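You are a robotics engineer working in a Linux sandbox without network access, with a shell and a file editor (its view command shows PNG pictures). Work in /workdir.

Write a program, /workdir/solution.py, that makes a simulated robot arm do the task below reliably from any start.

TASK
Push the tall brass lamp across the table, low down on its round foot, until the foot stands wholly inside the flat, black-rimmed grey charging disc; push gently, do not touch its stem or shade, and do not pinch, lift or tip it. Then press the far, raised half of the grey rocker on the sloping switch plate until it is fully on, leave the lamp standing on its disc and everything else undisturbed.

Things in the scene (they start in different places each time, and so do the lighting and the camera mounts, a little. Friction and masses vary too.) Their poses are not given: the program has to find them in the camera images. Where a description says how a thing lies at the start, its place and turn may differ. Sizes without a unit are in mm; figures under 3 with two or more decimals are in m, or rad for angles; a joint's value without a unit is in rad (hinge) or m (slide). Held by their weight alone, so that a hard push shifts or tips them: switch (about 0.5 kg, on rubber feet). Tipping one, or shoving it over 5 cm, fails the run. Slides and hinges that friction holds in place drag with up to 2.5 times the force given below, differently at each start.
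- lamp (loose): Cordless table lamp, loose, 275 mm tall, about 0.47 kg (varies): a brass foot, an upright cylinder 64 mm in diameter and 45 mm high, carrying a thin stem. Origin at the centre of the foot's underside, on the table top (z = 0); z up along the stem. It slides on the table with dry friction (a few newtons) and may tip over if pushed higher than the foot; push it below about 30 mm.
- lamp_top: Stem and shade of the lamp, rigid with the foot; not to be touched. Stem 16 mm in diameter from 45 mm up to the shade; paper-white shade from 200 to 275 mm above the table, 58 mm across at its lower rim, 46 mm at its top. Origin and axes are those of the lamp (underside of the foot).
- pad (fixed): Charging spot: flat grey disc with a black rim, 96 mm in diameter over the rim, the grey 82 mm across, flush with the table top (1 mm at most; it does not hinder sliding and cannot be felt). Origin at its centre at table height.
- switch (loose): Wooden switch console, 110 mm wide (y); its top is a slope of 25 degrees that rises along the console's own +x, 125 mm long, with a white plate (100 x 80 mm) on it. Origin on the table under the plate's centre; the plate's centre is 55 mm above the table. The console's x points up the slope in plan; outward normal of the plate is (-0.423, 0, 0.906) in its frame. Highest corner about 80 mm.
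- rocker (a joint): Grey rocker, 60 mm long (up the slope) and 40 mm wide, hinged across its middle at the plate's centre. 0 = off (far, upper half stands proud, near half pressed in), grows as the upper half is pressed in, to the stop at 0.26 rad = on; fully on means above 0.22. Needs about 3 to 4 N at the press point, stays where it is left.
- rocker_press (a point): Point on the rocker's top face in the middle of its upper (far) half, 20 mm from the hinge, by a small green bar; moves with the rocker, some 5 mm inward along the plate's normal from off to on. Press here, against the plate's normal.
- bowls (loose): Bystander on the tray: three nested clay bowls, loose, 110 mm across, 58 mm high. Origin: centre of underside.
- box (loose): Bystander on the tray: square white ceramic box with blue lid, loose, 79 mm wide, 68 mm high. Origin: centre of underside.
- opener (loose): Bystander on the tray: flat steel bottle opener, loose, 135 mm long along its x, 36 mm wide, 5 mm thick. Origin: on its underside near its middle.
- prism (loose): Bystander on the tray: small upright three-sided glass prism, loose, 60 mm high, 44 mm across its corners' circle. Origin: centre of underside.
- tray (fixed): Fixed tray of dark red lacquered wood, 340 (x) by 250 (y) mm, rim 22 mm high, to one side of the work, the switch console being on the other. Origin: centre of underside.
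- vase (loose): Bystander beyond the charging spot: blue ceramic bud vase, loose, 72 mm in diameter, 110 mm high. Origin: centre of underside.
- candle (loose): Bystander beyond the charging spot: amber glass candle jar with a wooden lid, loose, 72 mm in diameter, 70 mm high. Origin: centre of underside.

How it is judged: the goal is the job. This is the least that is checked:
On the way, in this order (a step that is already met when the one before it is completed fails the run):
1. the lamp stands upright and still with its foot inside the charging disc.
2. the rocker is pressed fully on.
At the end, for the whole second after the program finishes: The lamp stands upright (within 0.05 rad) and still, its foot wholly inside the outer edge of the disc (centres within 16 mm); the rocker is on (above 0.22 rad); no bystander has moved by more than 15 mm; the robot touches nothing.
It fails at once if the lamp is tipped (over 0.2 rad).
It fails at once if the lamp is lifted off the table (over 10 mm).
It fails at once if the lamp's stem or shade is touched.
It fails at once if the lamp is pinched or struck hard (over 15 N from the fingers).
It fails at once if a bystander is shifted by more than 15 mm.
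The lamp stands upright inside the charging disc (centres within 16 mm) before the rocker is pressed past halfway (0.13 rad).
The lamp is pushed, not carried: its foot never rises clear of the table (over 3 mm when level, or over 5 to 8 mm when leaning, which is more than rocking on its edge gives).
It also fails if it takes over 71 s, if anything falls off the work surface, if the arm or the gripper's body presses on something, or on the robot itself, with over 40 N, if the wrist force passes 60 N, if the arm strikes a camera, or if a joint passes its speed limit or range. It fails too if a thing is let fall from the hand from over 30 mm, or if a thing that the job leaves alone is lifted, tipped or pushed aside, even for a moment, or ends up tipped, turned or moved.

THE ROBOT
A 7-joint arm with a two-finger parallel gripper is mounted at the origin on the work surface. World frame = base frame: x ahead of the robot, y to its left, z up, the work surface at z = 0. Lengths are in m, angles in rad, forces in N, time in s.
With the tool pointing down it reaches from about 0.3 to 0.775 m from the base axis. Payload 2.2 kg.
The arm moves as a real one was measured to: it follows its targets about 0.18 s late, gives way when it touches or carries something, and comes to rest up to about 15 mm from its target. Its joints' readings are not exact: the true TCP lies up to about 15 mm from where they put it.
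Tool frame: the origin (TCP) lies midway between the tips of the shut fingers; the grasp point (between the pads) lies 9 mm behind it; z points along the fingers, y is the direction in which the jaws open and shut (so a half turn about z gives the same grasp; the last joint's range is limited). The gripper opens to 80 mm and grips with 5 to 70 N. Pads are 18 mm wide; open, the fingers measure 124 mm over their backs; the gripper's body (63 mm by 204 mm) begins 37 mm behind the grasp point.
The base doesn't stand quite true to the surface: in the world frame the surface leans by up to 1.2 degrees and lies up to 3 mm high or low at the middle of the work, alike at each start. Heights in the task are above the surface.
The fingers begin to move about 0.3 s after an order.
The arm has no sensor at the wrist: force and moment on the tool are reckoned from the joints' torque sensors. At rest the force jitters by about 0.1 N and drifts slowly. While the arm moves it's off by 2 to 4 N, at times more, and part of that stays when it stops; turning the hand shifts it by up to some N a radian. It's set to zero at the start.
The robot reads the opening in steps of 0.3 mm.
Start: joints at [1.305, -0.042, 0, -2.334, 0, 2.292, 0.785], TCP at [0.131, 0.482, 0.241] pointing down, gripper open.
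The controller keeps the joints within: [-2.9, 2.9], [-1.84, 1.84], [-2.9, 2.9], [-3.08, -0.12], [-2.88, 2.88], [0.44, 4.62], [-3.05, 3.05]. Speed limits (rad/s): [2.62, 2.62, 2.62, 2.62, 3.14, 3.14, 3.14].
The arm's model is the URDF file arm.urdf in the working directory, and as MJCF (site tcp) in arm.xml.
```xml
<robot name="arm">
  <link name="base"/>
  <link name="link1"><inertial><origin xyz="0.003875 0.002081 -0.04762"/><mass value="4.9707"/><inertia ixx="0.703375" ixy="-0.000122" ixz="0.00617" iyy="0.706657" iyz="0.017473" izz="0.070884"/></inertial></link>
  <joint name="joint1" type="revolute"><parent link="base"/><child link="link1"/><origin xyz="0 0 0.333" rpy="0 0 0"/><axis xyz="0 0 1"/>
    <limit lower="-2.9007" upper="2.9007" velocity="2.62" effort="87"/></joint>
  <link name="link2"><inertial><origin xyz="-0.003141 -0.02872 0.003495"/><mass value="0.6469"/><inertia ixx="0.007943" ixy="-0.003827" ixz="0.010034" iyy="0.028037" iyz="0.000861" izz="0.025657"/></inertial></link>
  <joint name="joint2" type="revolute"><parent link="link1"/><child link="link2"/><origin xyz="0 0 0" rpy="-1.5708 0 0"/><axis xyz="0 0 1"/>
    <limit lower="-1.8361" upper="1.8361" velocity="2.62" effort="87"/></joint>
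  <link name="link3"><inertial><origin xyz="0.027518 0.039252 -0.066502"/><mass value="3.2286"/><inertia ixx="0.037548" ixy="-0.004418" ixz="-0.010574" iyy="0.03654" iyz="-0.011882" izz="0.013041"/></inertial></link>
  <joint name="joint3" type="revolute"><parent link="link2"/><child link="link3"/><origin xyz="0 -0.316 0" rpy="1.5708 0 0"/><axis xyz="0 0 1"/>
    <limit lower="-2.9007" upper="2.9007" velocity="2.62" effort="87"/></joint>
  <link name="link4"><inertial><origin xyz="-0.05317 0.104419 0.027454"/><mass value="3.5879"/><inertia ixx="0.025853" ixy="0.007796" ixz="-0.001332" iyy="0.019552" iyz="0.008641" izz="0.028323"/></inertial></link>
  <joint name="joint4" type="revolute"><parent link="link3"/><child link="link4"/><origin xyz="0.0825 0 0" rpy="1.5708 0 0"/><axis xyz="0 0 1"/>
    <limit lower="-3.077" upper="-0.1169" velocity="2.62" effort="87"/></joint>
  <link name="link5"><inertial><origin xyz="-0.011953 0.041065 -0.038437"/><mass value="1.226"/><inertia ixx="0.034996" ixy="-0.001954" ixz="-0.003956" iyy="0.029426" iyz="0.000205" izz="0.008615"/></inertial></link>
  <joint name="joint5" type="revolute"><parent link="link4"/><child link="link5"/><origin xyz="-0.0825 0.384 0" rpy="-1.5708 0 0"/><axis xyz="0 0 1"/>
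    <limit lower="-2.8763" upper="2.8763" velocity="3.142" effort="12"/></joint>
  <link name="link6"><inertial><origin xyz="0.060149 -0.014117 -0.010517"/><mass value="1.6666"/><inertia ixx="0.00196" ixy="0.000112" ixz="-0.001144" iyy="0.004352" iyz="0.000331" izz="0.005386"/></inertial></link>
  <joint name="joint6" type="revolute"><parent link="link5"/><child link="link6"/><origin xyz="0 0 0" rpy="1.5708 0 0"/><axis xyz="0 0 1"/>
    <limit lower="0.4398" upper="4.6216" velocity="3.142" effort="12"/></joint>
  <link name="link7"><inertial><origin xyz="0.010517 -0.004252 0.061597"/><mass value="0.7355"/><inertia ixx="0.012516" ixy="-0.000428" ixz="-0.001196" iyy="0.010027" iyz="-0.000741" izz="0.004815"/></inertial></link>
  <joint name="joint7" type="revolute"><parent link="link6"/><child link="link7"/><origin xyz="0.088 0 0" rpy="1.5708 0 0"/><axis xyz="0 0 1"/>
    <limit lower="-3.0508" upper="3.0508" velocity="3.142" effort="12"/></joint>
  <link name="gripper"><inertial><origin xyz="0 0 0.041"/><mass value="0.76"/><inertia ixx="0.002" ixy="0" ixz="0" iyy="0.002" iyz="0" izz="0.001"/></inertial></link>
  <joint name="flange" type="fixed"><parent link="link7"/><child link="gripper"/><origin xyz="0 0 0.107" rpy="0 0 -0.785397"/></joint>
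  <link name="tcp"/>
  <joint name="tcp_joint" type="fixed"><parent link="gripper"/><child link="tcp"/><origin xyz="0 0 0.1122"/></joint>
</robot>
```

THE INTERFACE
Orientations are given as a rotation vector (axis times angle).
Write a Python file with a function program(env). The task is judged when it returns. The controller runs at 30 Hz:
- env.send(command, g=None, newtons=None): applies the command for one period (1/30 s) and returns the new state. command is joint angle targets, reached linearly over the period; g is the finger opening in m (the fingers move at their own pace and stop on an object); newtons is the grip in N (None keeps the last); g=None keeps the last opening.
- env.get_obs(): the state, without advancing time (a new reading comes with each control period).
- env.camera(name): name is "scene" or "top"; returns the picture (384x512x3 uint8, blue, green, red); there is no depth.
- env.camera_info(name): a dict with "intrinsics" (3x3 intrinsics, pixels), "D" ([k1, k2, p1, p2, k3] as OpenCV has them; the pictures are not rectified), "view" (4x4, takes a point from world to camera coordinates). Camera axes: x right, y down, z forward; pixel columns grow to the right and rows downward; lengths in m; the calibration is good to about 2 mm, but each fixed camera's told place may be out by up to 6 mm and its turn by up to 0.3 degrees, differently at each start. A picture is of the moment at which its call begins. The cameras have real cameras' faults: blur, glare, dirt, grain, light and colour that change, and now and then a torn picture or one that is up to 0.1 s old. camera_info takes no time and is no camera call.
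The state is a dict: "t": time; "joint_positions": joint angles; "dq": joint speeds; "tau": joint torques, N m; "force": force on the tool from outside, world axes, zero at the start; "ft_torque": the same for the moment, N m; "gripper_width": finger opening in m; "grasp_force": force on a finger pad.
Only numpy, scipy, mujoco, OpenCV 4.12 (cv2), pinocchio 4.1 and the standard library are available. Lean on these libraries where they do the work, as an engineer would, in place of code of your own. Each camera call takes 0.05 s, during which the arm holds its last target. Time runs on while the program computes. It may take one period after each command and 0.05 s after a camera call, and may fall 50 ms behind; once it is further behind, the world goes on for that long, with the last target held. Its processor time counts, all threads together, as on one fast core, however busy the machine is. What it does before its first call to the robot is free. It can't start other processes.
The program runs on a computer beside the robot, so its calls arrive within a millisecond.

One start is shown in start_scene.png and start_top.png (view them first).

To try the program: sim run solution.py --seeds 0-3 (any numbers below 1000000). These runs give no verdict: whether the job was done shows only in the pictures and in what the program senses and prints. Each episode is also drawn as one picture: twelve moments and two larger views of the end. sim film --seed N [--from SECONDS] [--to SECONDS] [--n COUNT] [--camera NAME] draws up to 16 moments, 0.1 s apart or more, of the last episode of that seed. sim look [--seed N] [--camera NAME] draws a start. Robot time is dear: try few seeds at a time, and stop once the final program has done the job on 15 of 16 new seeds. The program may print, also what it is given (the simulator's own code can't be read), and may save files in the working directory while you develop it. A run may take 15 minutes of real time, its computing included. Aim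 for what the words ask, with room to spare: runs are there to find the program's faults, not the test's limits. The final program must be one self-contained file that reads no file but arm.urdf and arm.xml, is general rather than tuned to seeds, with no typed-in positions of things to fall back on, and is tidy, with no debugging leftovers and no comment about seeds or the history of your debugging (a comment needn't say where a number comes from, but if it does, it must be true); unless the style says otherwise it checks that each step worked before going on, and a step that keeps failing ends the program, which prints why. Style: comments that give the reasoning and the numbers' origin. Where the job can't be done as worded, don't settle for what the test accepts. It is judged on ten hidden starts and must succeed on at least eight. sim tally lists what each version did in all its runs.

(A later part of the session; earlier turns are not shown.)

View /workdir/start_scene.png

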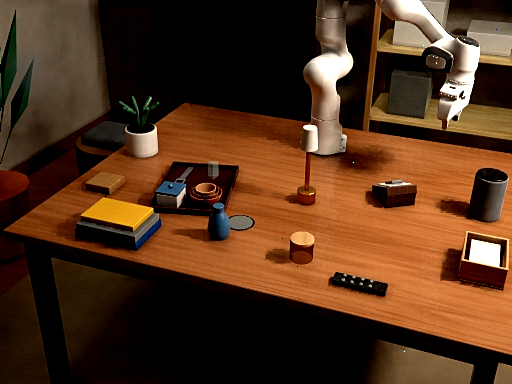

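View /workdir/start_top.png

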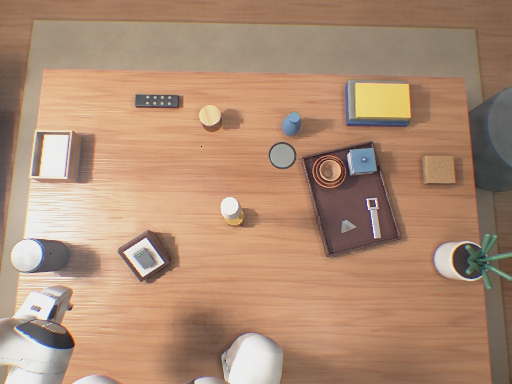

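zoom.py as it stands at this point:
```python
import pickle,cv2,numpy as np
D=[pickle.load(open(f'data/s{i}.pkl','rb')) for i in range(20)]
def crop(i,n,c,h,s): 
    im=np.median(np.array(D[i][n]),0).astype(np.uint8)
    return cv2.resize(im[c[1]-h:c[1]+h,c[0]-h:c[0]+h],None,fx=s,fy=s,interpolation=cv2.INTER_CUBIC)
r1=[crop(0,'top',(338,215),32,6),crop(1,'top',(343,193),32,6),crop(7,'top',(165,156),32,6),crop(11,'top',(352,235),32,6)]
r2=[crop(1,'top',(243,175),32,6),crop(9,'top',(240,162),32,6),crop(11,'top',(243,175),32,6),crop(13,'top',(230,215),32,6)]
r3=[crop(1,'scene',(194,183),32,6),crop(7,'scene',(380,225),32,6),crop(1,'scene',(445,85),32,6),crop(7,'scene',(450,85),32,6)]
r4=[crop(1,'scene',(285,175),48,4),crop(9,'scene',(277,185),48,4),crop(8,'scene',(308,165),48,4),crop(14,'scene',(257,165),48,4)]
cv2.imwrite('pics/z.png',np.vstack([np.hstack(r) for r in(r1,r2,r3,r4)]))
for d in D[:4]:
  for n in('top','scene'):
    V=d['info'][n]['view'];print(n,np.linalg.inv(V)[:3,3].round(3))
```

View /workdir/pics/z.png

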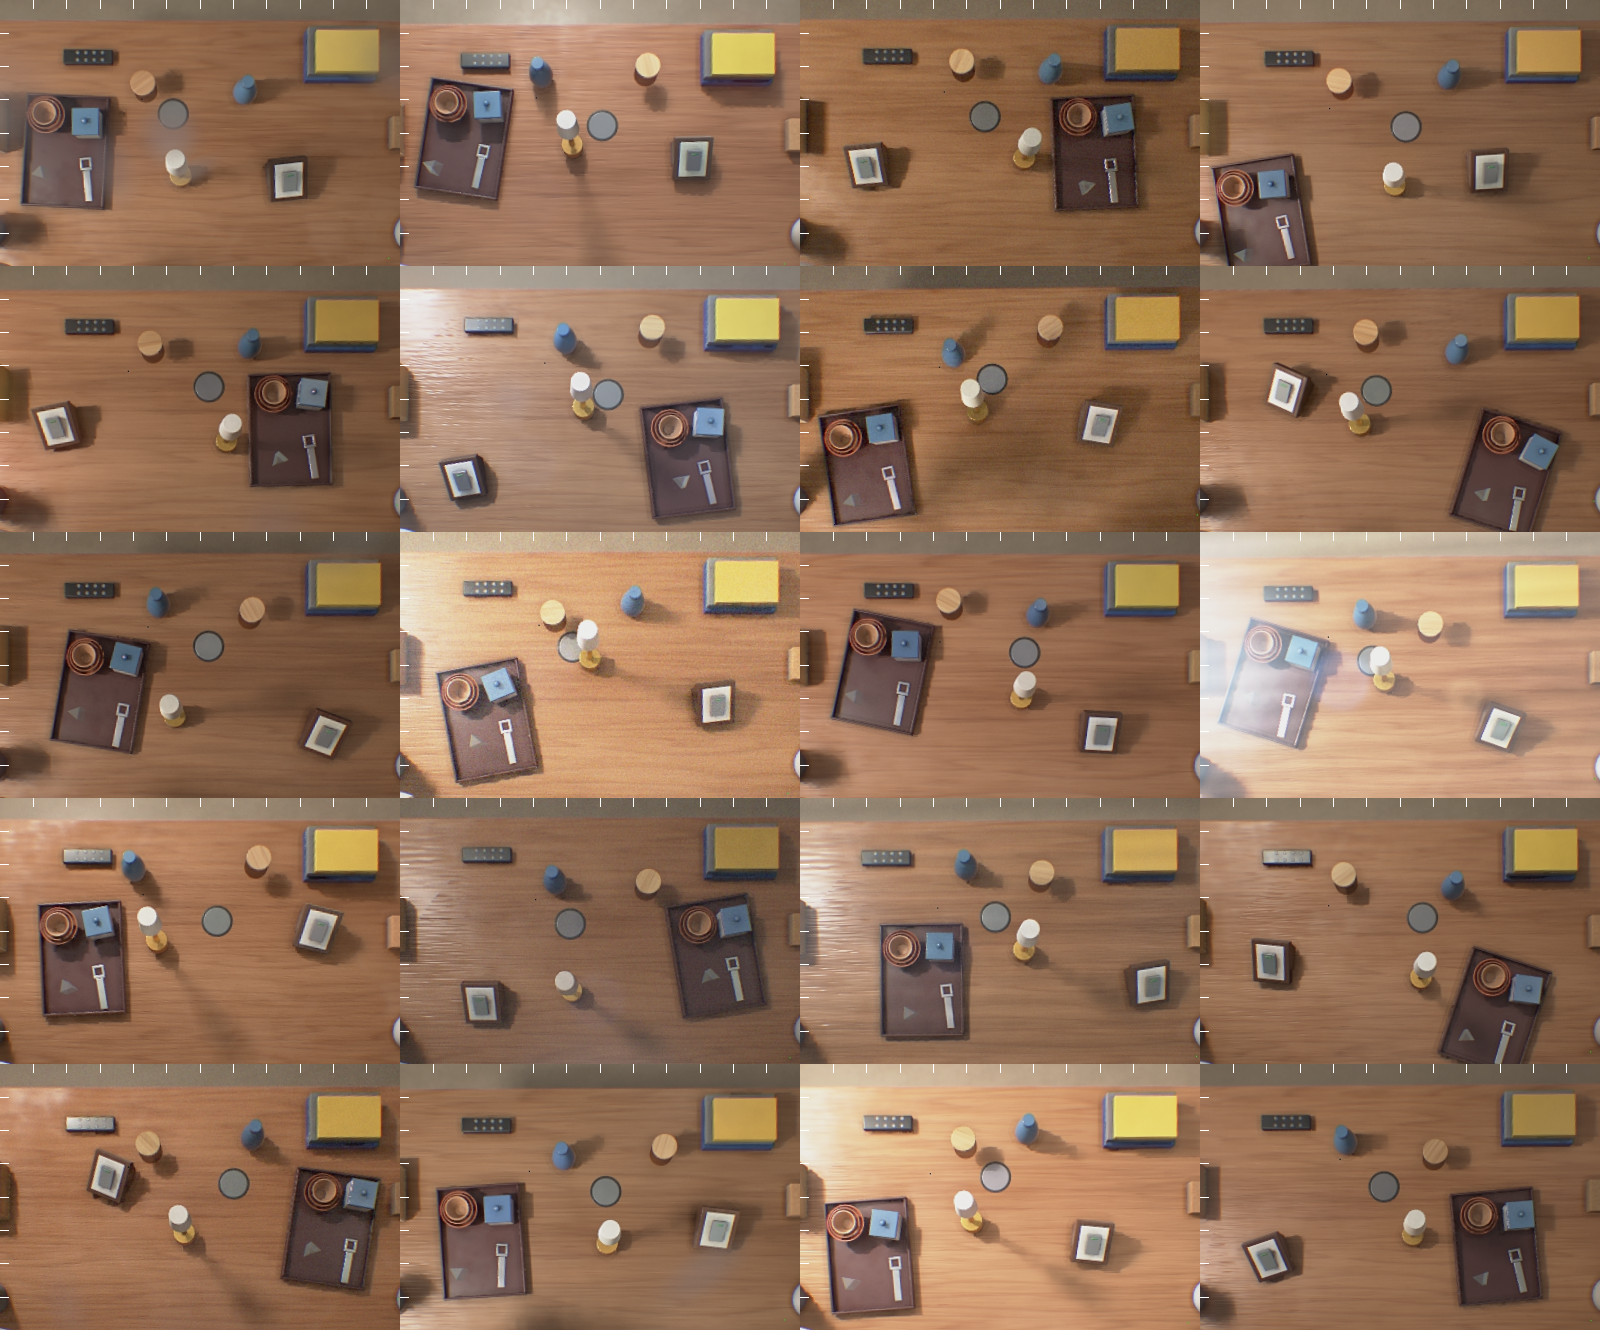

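```bash
cd /workdir; cat > exp1.py <<'E'
import numpy as np, pickle, mujoco
from scipy.spatial.transform import Rotation as Rot, Slerp
m=mujoco.MjModel.from_xml_path('arm.xml'); d=mujoco.MjData(m)
def fk(q):
    d.qpos[:]=q; mujoco.mj_kinematics(m,d); return d.site_xpos[0].copy(), d.site_xmat[0].reshape(3,3).copy()
def ik(p,R,q):
    q=q.copy();J=np.zeros((6,7))
    for i in range(30):
        pp,RR=fk(q); mujoco.mj_comPos(m,d); mujoco.mj_jacSite(m,d,J[:3],J[3:],0)
        e=np.r_[p-pp,Rot.from_matrix(R@RR.T).as_rotvec()]
        if np.abs(e).max()<1e-5: break
        W=np.diag([1,1,.1,1,1,1,1.])
        q+=W@J.T@np.linalg.solve(J@W@J.T+1e-5*np.eye(6),e)
    return q
def ori(h,t): return (Rot.from_euler('z',h)*Rot.from_euler('y',-t)*Rot.from_euler('x',np.pi)).as_matrix()
def program(env):
    L=[];P=[];S={'q':np.array([1.305,-0.042,0,-2.334,0,2.292,0.785])}
    def send(q,g=None):
        o=env.send(q,g); S['q']=q; L.append((q.copy(),o)); return o
    def hold(T,g=None):
        for i in range(int(T*30)): send(S['q'],g)
    def move(p,R,T,stop=None):
        p0,R0=fk(S['q']); sl=Slerp([0,1],Rot.from_matrix([R0,R])); n=int(T*30)
        for i in range(1,n+1):
            s=i/n
            if stop is None: s=s**3*(10-15*s+6*s*s)
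            o=send(ik(p0+s*(np.array(p)-p0),sl(s).as_matrix(),S['q']))
            if stop and stop(o): return
    def snap(tag):
        P.append((tag,env.get_obs(),[env.camera('top') for i in range(3)],[env.camera('scene') for i in range(3)]))
    snap('start')
    move([.33,.2,.3],ori(0,0.2),2.5)
    move([.45,-.05,.1],ori(0,1.05),3); hold(1); snap('a open'); hold(1.5,0.0); snap('a shut'); hold(1.2,.04); snap('a 40')
    move([.45,-.05,.05],ori(0,.65),2); hold(1); snap('b')
    f0=env.get_obs()['force']
    move([.45,-.05,-.03],ori(0,.65),5,lambda o:o['force'][2]-f0[2]>8); hold(.7); snap('touch')
    move([.45,-.05,.025],ori(0,.65),1); hold(1)
    move([.62,-.12,.025],ori(0,.65),5,lambda o:False); hold(1); snap('far')
    f0=env.get_obs()['force']
    move([.62,-.12,-.03],ori(0,.65),4,lambda o:o['force'][2]-f0[2]>8); hold(.7); snap('touch2')
    move([.62,-.12,.08],ori(0,1.05),2); hold(1); snap('far60')
    move([.52,-.28,.16],ori(0,.44),2.5); hold(1,0.); snap('sw')
    pickle.dump((L,P,{n:env.camera_info(n) for n in('top','scene')}),open('data/e1.pkl','wb'))
E
sim run exp1.py --seeds 1; ls pics
```

```text
seed 1: ran (37.02 s, 0.05 s of it while the program computed)
  peaks (forces smoothed over 0.04 s; joint_speed as a share of its limit): {'wrist_N': 13.04, 'joint_speed': 0.9}
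seed 1 drawn, picture: /workdir/pics/film_21_1.png
1 run
film_21_1.png
look_1.png
m_scene0.png
m_scene1.png
m_top0.png
m_top1.png
z.png
```

```bash
cd /workdir; cat > plot.py <<'E'
import cv2,numpy as np
def plot(panels,t,fn='pics/p.png',W=1500,Hh=220):
    out=[]
    for name,Y in panels:
        Y=np.array(Y).reshape(len(t),-1);im=np.full((Hh,W,3),255,np.uint8);lo,hi=np.nanmin(Y),np.nanmax(Y)+1e-9
        X=60+(np.array(t)-t[0])/(t[-1]-t[0])*(W-70)
        for s in np.arange(np.ceil(t[0]),t[-1],1 if t[-1]-t[0]<25 else 2):
            x=int(60+(s-t[0])/(t[-1]-t[0])*(W-70));cv2.line(im,(x,0),(x,Hh),(230,230,230));cv2.putText(im,'%d'%s,(x,Hh-2),0,.35,(0,0,0))
        f=lambda v:(Hh-15-(v-lo)/(hi-lo)*(Hh-25))
        for v in np.linspace(lo,hi,6): cv2.line(im,(60,int(f(v))),(W,int(f(v))),(230,230,230));cv2.putText(im,'%.3g'%v,(0,int(f(v))+4),0,.4,(0,0,0))
        for k in range(Y.shape[1]): cv2.polylines(im,[np.c_[X,f(Y[:,k])].astype(np.int32)],False,[(0,0,255),(0,160,0),(255,0,0),(0,180,220),(200,0,200),(200,200,0),(0,0,0)][k%7],1,cv2.LINE_AA)
        cv2.putText(im,name,(70,15),0,.5,(0,0,0));out.append(im)
    cv2.imwrite(fn,np.vstack(out))
E
cat > an1.py <<'E'
from exp1 import *;from plot import *
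L,P,I=pickle.load(open('data/e1.pkl','rb'))
t=[o['t'] for q,o in L]
pc=np.array([fk(q)[0] for q,o in L]);pm=np.array([fk(o['joint_positions'])[0] for q,o in L])
plot([('cmd',pc),('err mm',(pm-pc)*1e3),('qerr',[o['joint_positions']-q for q,o in L]),('F',[o['force'] for q,o in L]),('z',np.clip(np.c_[pc[:,2],pm[:,2]],-1,.04)*1e3),('g',[o['gripper_width'] for q,o in L])],t)
rows=[]
for n in('top','scene'):
  ims=[]
  for tag,o,T,S in P[1:]:
    im=np.median(np.array(T if n=='top' else S),0).astype(np.uint8);p,R=fk(o['joint_positions']);V=I[n]['view']
    if n=='top':print(tag,p.round(4),o['joint_positions'].round(2))
    w=o['gripper_width']/2
    pts=np.array([p+R@[a,b,0] for a in(-.009,.009) for b in(-w,w)]+[p])
    uv=cv2.projectPoints(pts,cv2.Rodrigues(V[:3,:3])[0],V[:3,3],I[n]['intrinsics'],I[n]['D'])[0][:,0]
    c=uv[-1].round().astype(int);s=4;h=42
    z=cv2.resize(im[c[1]-h:c[1]+h,c[0]-h:c[0]+h],None,fx=s,fy=s,interpolation=cv2.INTER_CUBIC)
    for u in uv: cv2.circle(z,tuple(((u-c+h+.5)*s).astype(int)),2,(0,255,0),-1)
    cv2.putText(z,tag,(5,15),0,.6,(0,0,0));ims.append(z)
  ims.append(ims[-1]*0)
  rows+=[np.hstack(ims[:5]),np.hstack(ims[5:10])]
cv2.imwrite('pics/z.png',np.vstack(rows))
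E
python3 an1.py
```

View /workdir/pics/film_21_1.png

View /workdir/pics/p.png

View /workdir/pics/z.png

```text
a open [ 0.4395 -0.0863  0.0996] [-0.12  0.13 -0.01 -2.74 -2.85  2.37  3.04]
a shut [ 0.4395 -0.0863  0.0996] [-0.12  0.13 -0.01 -2.74 -2.85  2.37  3.04]
a 40 [ 0.4395 -0.0863  0.0996] [-0.12  0.13 -0.01 -2.74 -2.85  2.37  3.04]
b [ 0.4467 -0.0427  0.0508] [-0.09  0.3  -0.01 -2.49 -2.86  2.82  3.04]
touch [ 0.4445 -0.0462  0.0165] [-0.09  0.4  -0.01 -2.46 -2.86  2.77  3.04]
far [ 0.6112 -0.0538  0.0185] [-0.17  0.7   0.05 -1.87 -2.86  3.04  3.04]
touch2 [ 0.612  -0.0545  0.0144] [-0.17  0.71  0.05 -1.86 -2.86  3.04  3.04]
far60 [ 0.619  -0.1442  0.0707] [-0.21  0.56  0.   -2.09 -2.86  2.58  3.04]
sw [ 0.5034 -0.2394  0.1274] [-0.45  0.29 -0.01 -2.26 -2.86  2.88  3.04]
```

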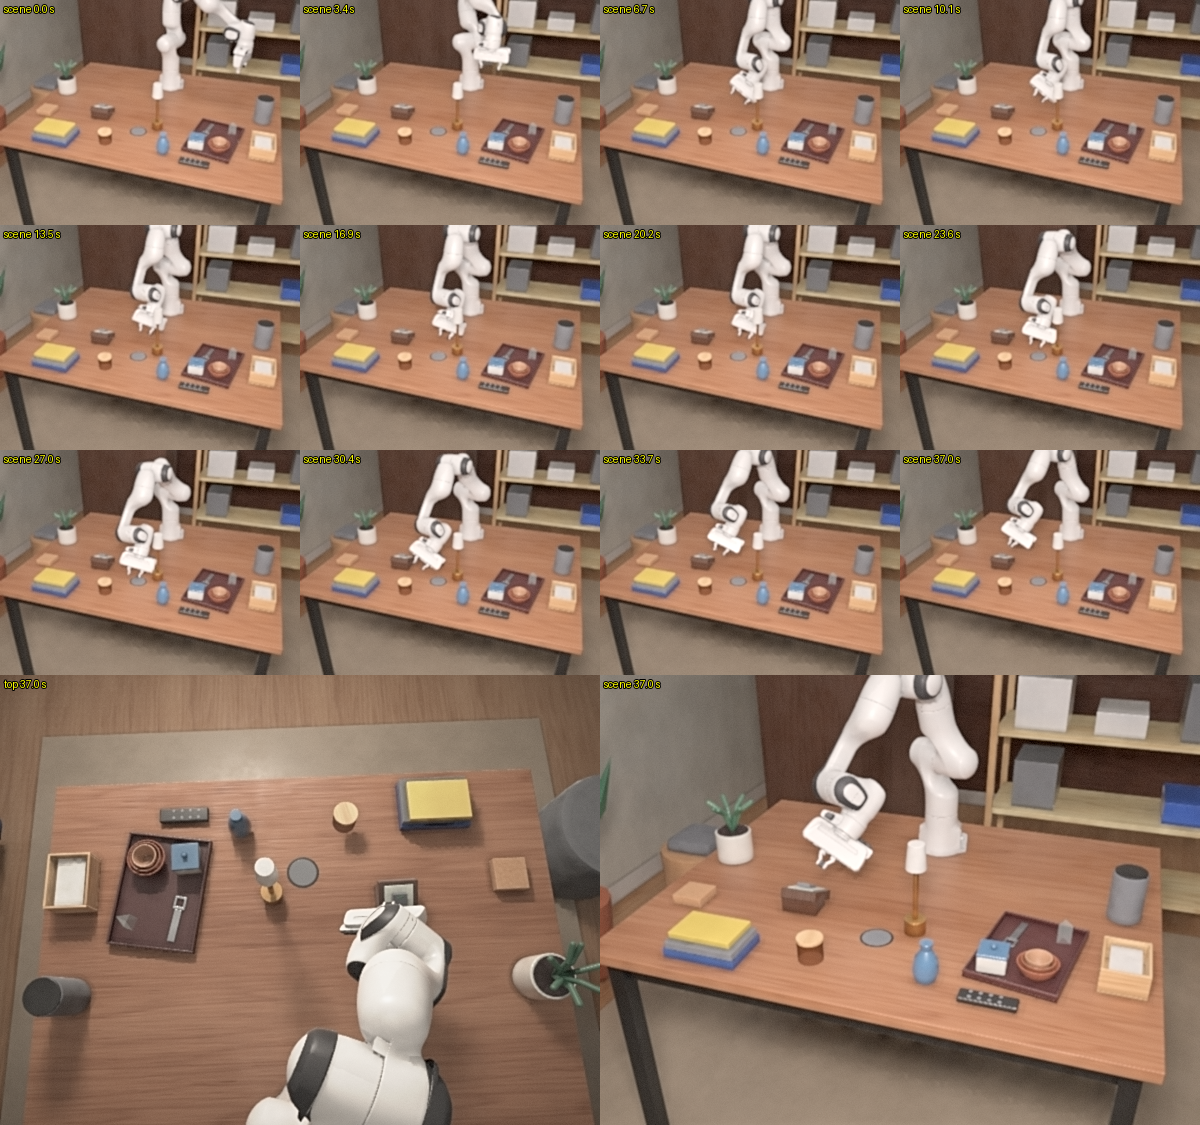

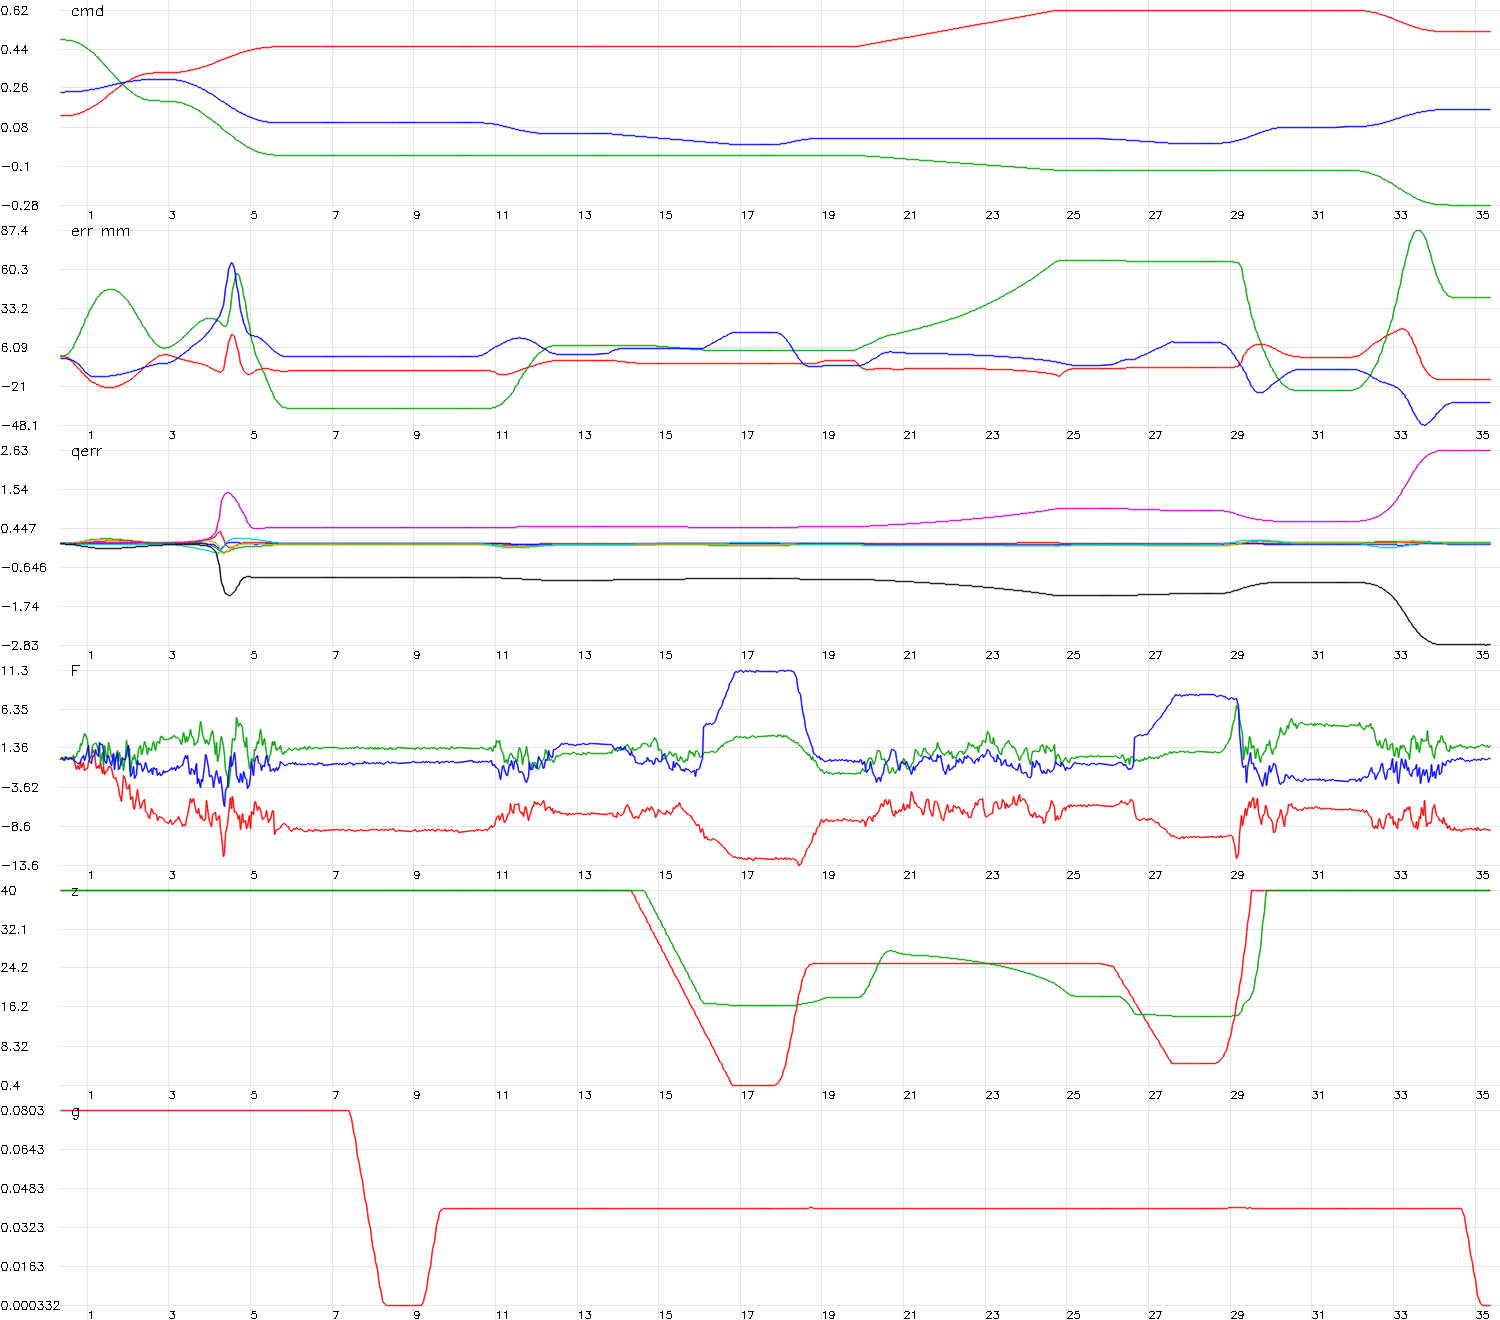

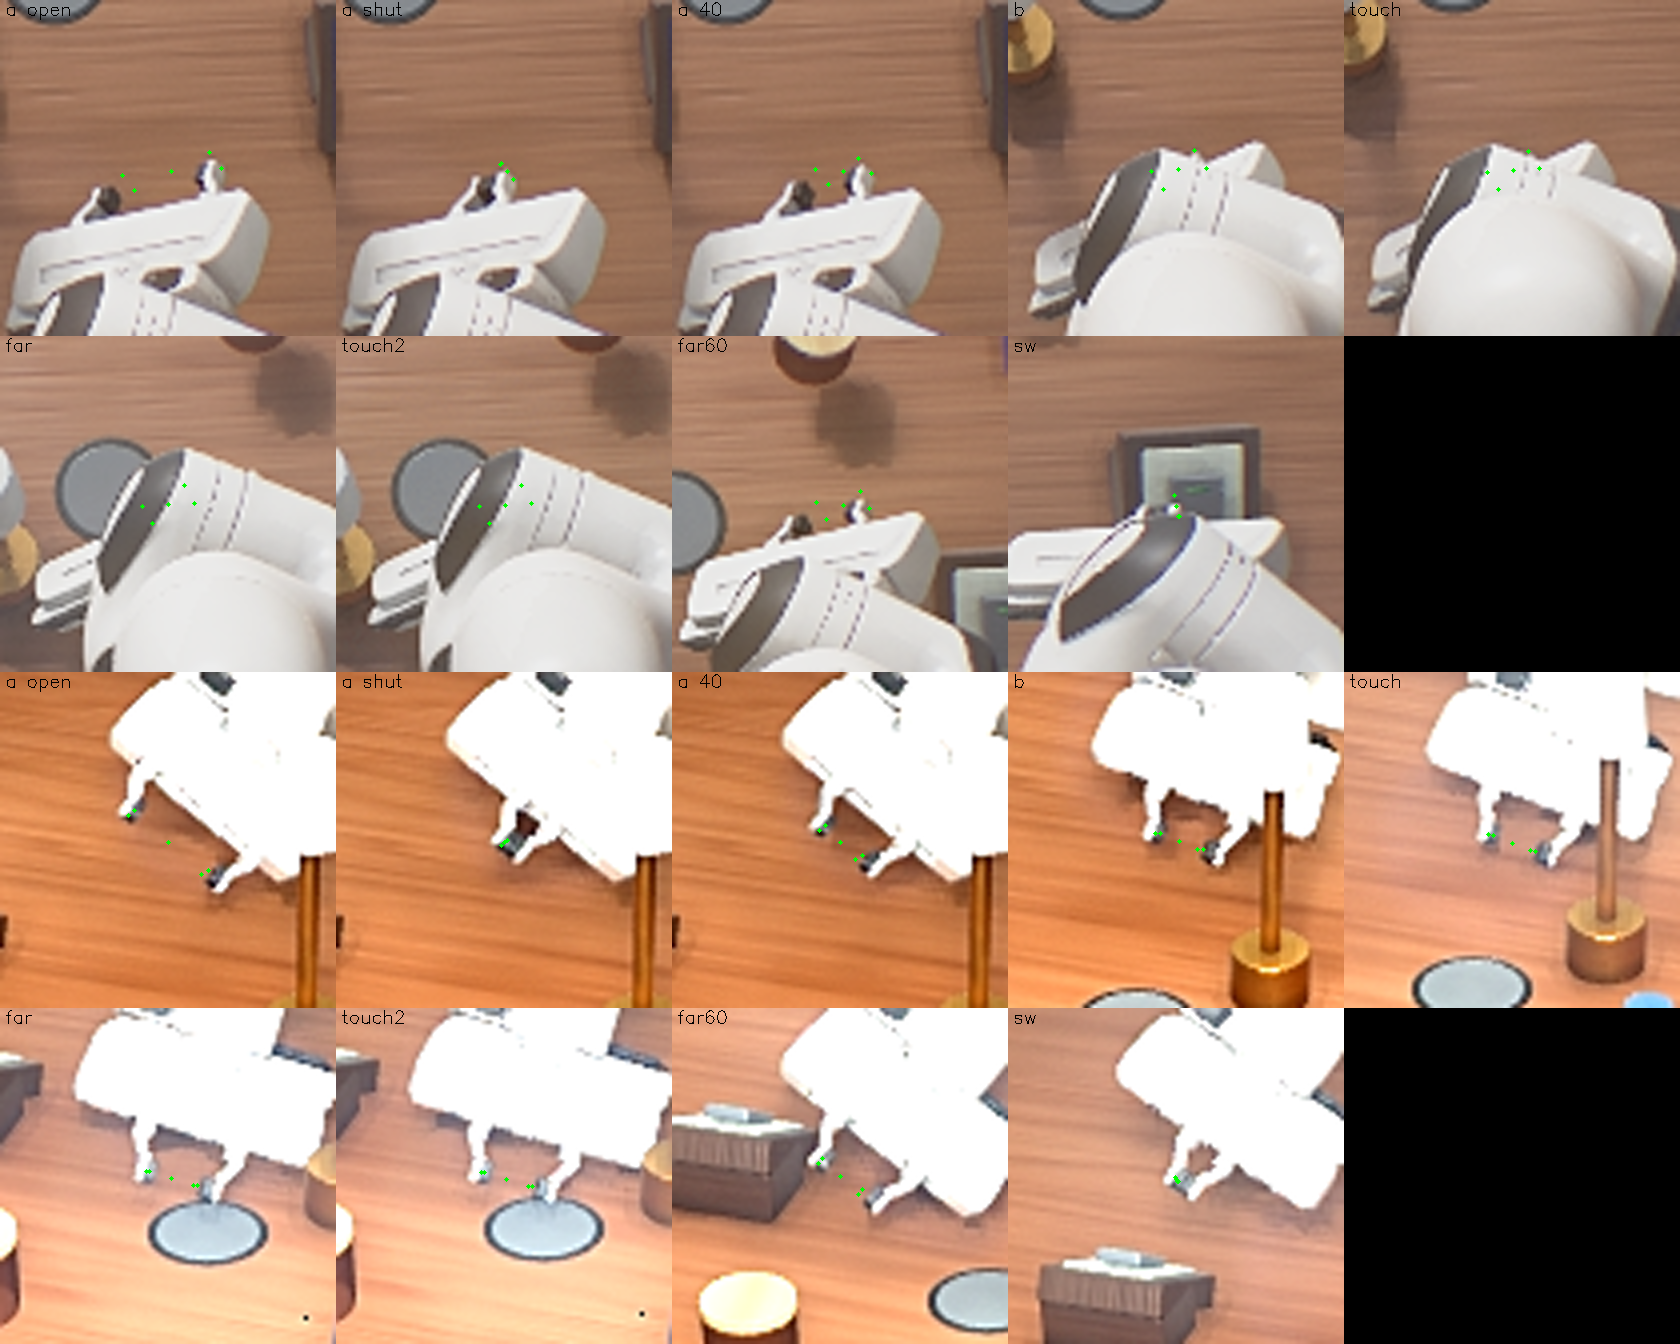

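```bash
cd /workdir; cat > vis.py <<'E'
import cv2
import numpy as np
from scipy.optimize import minimize

class Failure(Exception):
    pass

FOOT_R, FOOT_H = 0.032, 0.045
SHADE_TOP_R, SHADE_RIM_R, SHADE_LOW, LAMP_H = 0.023, 0.029, 0.200, 0.275
PAD_R, PAD_GREY_R = 0.048, 0.041
SLOPE, PLATE_H = np.radians(25), 0.055

class Picture:
    def __init__(self, frames, info):
        K = info["intrinsics"]
        self.P = (K @ info["view"][:3]).astype(np.float32)
        self.eye = np.linalg.inv(info["view"])[:3, 3]
        stack = np.sort(np.array(frames), axis=0)
        image = stack[1:-1].mean(axis=0, dtype=np.float32)
        self.bgr = cv2.undistort(image, K, info["D"])
        b, g, r = cv2.split(np.log(cv2.GaussianBlur(self.bgr, (0, 0), 0.7) + 10))
        self.cue = {"bright": g / 0.25, "blue": (b - r) / 0.15, "yellow": (2 * g - b - r) / 0.15}

    def project(self, points):
        h = points.astype(np.float32) @ self.P[:, :3].T + self.P[:, 3]
        return h[..., :2] / h[..., 2:]

    def sample(self, cue, points):
        return cv2.remap(self.cue[cue], self.project(points), None, cv2.INTER_LINEAR, borderMode=cv2.BORDER_REPLICATE)

def circle(radius, z, n=32):
    a = np.arange(n) * 2 * np.pi / n
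    normals = np.c_[np.cos(a), np.sin(a), 0 * a]
    return radius * normals + [0, 0, z], normals

def polygon(corners, z, per_side=6):
    a = np.c_[corners, np.full(len(corners), z)]
    side = np.roll(a, -1, axis=0) - a
    s = (np.arange(per_side)[:, None, None] + 1) / (per_side + 1)
    normals = np.cross(side, [0, 0, 1]) / np.linalg.norm(side, axis=1, keepdims=True)
    return (a + s * side).reshape(-1, 3), np.tile(normals, (per_side, 1))

def rectangle(length, width, z, per_side=6):
    return polygon(np.array([[1, 1], [-1, 1], [-1, -1], [1, -1]]) * [length / 2, width / 2], z, per_side)

def on_slope(outline):
    c, s = np.cos(SLOPE), np.sin(SLOPE)
    R = np.array([[c, 0, -s], [0, 1, 0], [s, 0, c]])
    return outline[0] @ R.T + [0, 0, PLATE_H], outline[1] @ R.T

def place(points, poses):
    c, s = np.cos(poses[:, 2:]), np.sin(poses[:, 2:])
    x, y, z = points.T
    return np.stack([poses[:, :1] + c * x - s * y, poses[:, 1:2] + s * x + c * y, z + 0 * c], axis=-1)

def match(pic, shape, poses, reach):
    poses = np.atleast_2d(poses).astype(np.float32)
    total = 0
    for (points, normals), cues in shape:
        inner, outer = (place((points + d * normals).astype(np.float32), poses) for d in (-reach, reach))
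        for cue, sign in cues.items():
            step = pic.sample(cue, inner) - pic.sample(cue, outer)
            step = step / (1 + np.abs(step))
            total = total + (sign * step if sign else np.abs(step)).mean(axis=1)
    return total / sum(len(cues) for _, cues in shape)

def grid(centre, half, step, yaws=(0,)):
    axes = [c + np.arange(-h, h + step / 2, step) for c, h in zip(centre, np.broadcast_to(half, 2))]
    return np.stack(np.meshgrid(*axes, yaws), axis=-1).reshape(-1, 3)

def find(pic, shape, poses, reach=0.005):
    scores = np.concatenate([match(pic, shape, part, reach) for part in np.array_split(poses, len(poses) // 4000 + 1)])
    start = poses[scores.argmax()]
    simplex = start + np.r_[np.zeros((1, 3)), np.diag([0.003, 0.003, 0.05])]
    fit = minimize(lambda p: -match(pic, shape, p, 0.0035)[0], start, method="Nelder-Mead",
                   options={"initial_simplex": simplex, "xatol": 1e-3, "fatol": 1e-4, "maxfev": 120})
    return fit.x, -fit.fun, scores

SHADE = [(circle(SHADE_TOP_R, LAMP_H), {"bright": 1, "blue": 1})]
FOOT = [(circle(FOOT_R, FOOT_H), {"bright": 1, "yellow": 1})]
PAD = [(circle(PAD_R, 0), {"bright": -1, "blue": 1}), (circle(PAD_GREY_R, 0), {"bright": 1})]
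SWITCH = [(on_slope(rectangle(0.100, 0.080, 0)), {"bright": 1}), (on_slope(rectangle(0.060, 0.040, 0.008)), {"bright": -1})]
TRAY = [(rectangle(0.340, 0.250, 0.022), {"bright": -1})]
BOWLS = [(circle(0.055, 0.060), {"blue": -1, "bright": 1})]
BOX = [(rectangle(0.079, 0.079, 0.060), {"blue": 1, "bright": 1})]
PRISM = [(polygon(circle(0.022, 0, 3)[0][:, :2], 0.062), {"bright": 1, "yellow": 1})]
VASE = [(circle(0.036, 0.040), {"blue": 1})]
CANDLE = [(circle(0.036, 0.070), {"bright": 1, "yellow": 1})]
E
cat > tv.py <<'E'
from vis import *
import pickle,time,sys
ims=[]
def away(g,p,r): return g[np.linalg.norm(g[:,:2]-p[:2],axis=1)>r]
for i in range(20):
    d=pickle.load(open(f'data/s{i}.pkl','rb'));t=time.process_time()
    pic=Picture(d['top'],d['info']['top']);R={};T=[]
    def f(n,sh,g,reach=.005):
        t0=time.process_time();p,s,sc=find(pic,sh,g,reach);far=np.linalg.norm(g[:,:2]-p[:2],axis=1)>.04
        R[n]=(sh,p);T.append('%s %.2f(%.2f/%.2f)'%(n,s,sc.max(),sc[far].max()));return p
    l=f('lamp',SHADE+FOOT,grid((.55,0),(.25,.3),.005))
    sh=find(pic,SHADE,l[None])[0];ft=find(pic,FOOT,l[None])[0]
    p=f('pad',PAD,grid((.55,0),(.25,.3),.004),.004)
    s=f('sw',SWITCH,grid((.5,0),(.27,.55),.008,np.radians(np.arange(-60,61,15))),.007)
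    tr=f('tray',TRAY,grid((.5,0),(.25,.55),.015,np.radians(np.arange(-45,46,7.5))),.012)
    def ontray(step,yaws,m):
        g=grid((0,0),(.17-m,.125-m),step,yaws);g[:,:2]=place(g,tr[None])[0,:,:2];return g
    b=f('bowl',BOWLS,ontray(.004,[0],.045));bx=f('box',BOX,ontray(.006,np.radians(np.arange(0,90,15)),.035))
    f('prism',PRISM,away(away(ontray(.005,np.radians(np.arange(0,120,20)),.02),b,.07),bx,.06))
    g=away(away(away(grid((.75,0),(.15,.35),.005),l,.06),p,.07),s,.08)
    f('vase',VASE,away(g,bx,.07));f('candle',CANDLE,away(g,b,.07))
    print(i,' '.join(T),'lean',((sh-ft)[:2]/.23*57.3).round(2),'%.2fs'%(time.process_time()-t))
    im=cv2.resize(pic.bgr[80:300,70:440].astype(np.uint8),None,fx=2,fy=2,interpolation=cv2.INTER_CUBIC)
    for n,(sh,p) in R.items():
        for (pts,_),_ in sh:
            for u in pic.project(place(pts,p[None]))[0]: cv2.circle(im,tuple(((u-[70,80]+.5)*2).astype(int)),1,(0,255,0) if n!='prism' else (255,0,255),-1)
    ims.append(cv2.resize(im,None,fx=.6,fy=.6,interpolation=cv2.INTER_AREA))
cv2.imwrite('pics/z.png',np.vstack([np.hstack(ims[i*4:i*4+4]) for i in range(5)]))
E
OMP_NUM_THREADS=1 python3 tv.py
```

View /workdir/pics/z.png

```text
0 lamp 0.42(0.44/0.25) pad 0.46(0.46/0.21) sw 0.59(0.63/0.31) tray 0.44(0.41/0.38) bowl 0.49(0.48/0.12) box 0.65(0.67/0.21) prism 0.50(0.49/0.46) vase 0.69(0.75/0.42) candle 0.45(0.46/0.32) lean [0.2  0.38] 2.30s
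1 lamp 0.55(0.57/0.28) pad 0.58(0.55/0.18) sw 0.63(0.68/0.38) tray 0.60(0.50/0.42) bowl 0.57(0.59/0.16) box 0.69(0.72/0.32) prism 0.55(0.55/0.51) vase 0.58(0.65/0.57) candle 0.61(0.64/0.36) lean [0.55 0.04] 2.32s
2 lamp 0.46(0.48/0.27) pad 0.63(0.62/0.22) sw 0.61(0.63/0.37) tray 0.46(0.58/0.39) bowl 0.54(0.56/0.13) box 0.57(0.58/0.28) prism 0.51(0.54/0.48) vase 0.67(0.71/0.59) candle 0.55(0.56/0.33) lean [0.63 0.73] 1.80s
3 lamp 0.47(0.51/0.25) pad 0.61(0.57/0.23) sw 0.61(0.67/0.38) tray 0.62(0.46/0.33) bowl 0.44(0.38/0.15) box 0.71(0.72/0.34) prism 0.58(0.58/0.50) vase 0.65(0.72/0.55) candle 0.59(0.62/0.31) lean [0.45 0.98] 1.89s
4 lamp 0.47(0.50/0.29) pad 0.60(0.59/0.18) sw 0.60(0.64/0.32) tray 0.55(0.59/0.45) bowl 0.53(0.53/0.10) box 0.63(0.65/0.25) prism 0.49(0.52/0.47) vase 0.65(0.72/0.57) candle 0.46(0.50/0.35) lean [0.42 0.93] 2.25s
5 lamp 0.54(0.56/0.25) pad 0.59(0.58/0.17) sw 0.60(0.68/0.31) tray 0.44(0.52/0.34) bowl 0.60(0.59/0.12) box 0.56(0.61/0.28) prism 0.48(0.48/0.48) vase 0.62(0.68/0.50) candle 0.57(0.60/0.32) lean [0.41 0.43] 1.91s
6 lamp 0.42(0.44/0.24) pad 0.60(0.60/0.20) sw 0.59(0.65/0.42) tray 0.50(0.63/0.40) bowl 0.62(0.57/0.16) box 0.71(0.71/0.35) prism 0.50(0.49/0.48) vase 0.70(0.76/0.60) candle 0.48(0.49/0.28) lean [0.31 1.51] 1.80s
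7 lamp 0.54(0.56/0.29) pad 0.60(0.58/0.19) sw 0.60(0.58/0.42) tray 0.49(0.49/0.34) bowl 0.60(0.59/0.12) box 0.53(0.58/0.29) prism 0.48(0.53/0.50) vase 0.66(0.71/0.39) candle 0.53(0.56/0.29) lean [0.47 0.64] 2.15s
8 lamp 0.48(0.49/0.24) pad 0.63(0.63/0.28) sw 0.64(0.69/0.39) tray 0.57(0.63/0.38) bowl 0.57(0.55/0.14) box 0.69(0.75/0.32) prism 0.46(0.52/0.50) vase 0.65(0.71/0.60) candle 0.54(0.56/0.34) lean [0.44 0.64] 1.74s
9 lamp 0.50(0.50/0.23) pad 0.37(0.35/0.20) sw 0.60(0.62/0.35) tray 0.51(0.52/0.31) bowl 0.50(0.46/0.17) box 0.65(0.64/0.34) prism 0.49(0.52/0.46) vase 0.66(0.72/0.62) candle 0.51(0.54/0.32) lean [0.71 0.44] 1.82s
10 lamp 0.48(0.50/0.24) pad 0.63(0.62/0.23) sw 0.65(0.69/0.35) tray 0.59(0.60/0.44) bowl 0.52(0.50/0.14) box 0.65(0.69/0.30) prism 0.49(0.53/0.43) vase 0.68(0.74/0.49) candle 0.56(0.58/0.34) lean [0.72 0.66] 1.94s
11 lamp 0.42(0.44/0.20) pad 0.32(0.32/0.23) sw 0.51(0.56/0.21) tray 0.30(0.32/0.31) bowl 0.31(0.29/0.10) box 0.46(0.49/0.16) prism 0.35(0.37/0.32) vase 0.57(0.64/0.43) candle 0.55(0.57/0.28) lean [0.94 0.26] 1.89s
12 lamp 0.56(0.59/0.26) pad 0.61(0.58/0.19) sw 0.58(0.64/0.33) tray 0.58(0.43/0.41) bowl 0.54(0.53/0.13) box 0.71(0.73/0.38) prism 0.53(0.54/0.52) vase 0.61(0.68/0.57) candle 0.53(0.53/0.35) lean [0.41 0.04] 2.23s
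13 lamp 0.47(0.48/0.21) pad 0.56(0.56/0.22) sw 0.57(0.63/0.29) tray 0.44(0.53/0.33) bowl 0.51(0.51/0.14) box 0.56(0.59/0.25) prism 0.42(0.47/0.47) vase 0.63(0.69/0.43) candle 0.57(0.58/0.30) lean [0.35 0.23] 2.32s
14 lamp 0.51(0.52/0.23) pad 0.59(0.58/0.20) sw 0.59(0.65/0.33) tray 0.47(0.52/0.37) bowl 0.49(0.45/0.16) box 0.66(0.70/0.25) prism 0.48(0.51/0.44) vase 0.61(0.69/0.43) candle 0.55(0.57/0.30) lean [0.89 0.51] 1.90s
15 lamp 0.50(0.51/0.23) pad 0.59(0.60/0.21) sw 0.64(0.70/0.32) tray 0.49(0.61/0.47) bowl 0.59(0.59/0.14) box 0.63(0.64/0.29) prism 0.53(0.60/0.50) vase 0.66(0.73/0.55) candle 0.54(0.56/0.32) lean [0.57 0.41] 2.25s
16 lamp 0.51(0.53/0.22) pad 0.62(0.62/0.19) sw 0.63(0.67/0.32) tray 0.51(0.53/0.42) bowl 0.55(0.56/0.12) box 0.61(0.59/0.27) prism 0.47(0.50/0.49) vase 0.64(0.71/0.51) candle 0.52(0.54/0.31) lean [0.52 0.67] 1.79s
17 lamp 0.46(0.49/0.25) pad 0.62(0.63/0.24) sw 0.51(0.55/0.34) tray 0.55(0.56/0.37) bowl 0.60(0.59/0.11) box 0.69(0.74/0.36) prism 0.45(0.49/0.48) vase 0.70(0.75/0.49) candle 0.57(0.59/0.30) lean [0.87 0.73] 1.79s
18 lamp 0.51(0.52/0.25) pad 0.62(0.62/0.18) sw 0.61(0.66/0.36) tray 0.55(0.49/0.32) bowl 0.58(0.58/0.16) box 0.69(0.70/0.31) prism 0.49(0.50/0.46) vase 0.64(0.70/0.54) candle 0.48(0.48/0.30) lean [0.8  0.42] 1.86s
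19 lamp 0.48(0.50/0.24) pad 0.62(0.59/0.22) sw 0.62(0.67/0.37) tray 0.53(0.59/0.48) bowl 0.59(0.59/0.11) box 0.61(0.61/0.24) prism 0.47(0.51/0.51) vase 0.64(0.71/0.45) candle 0.47(0.49/0.29) lean [0.52 0.57] 1.57s
```

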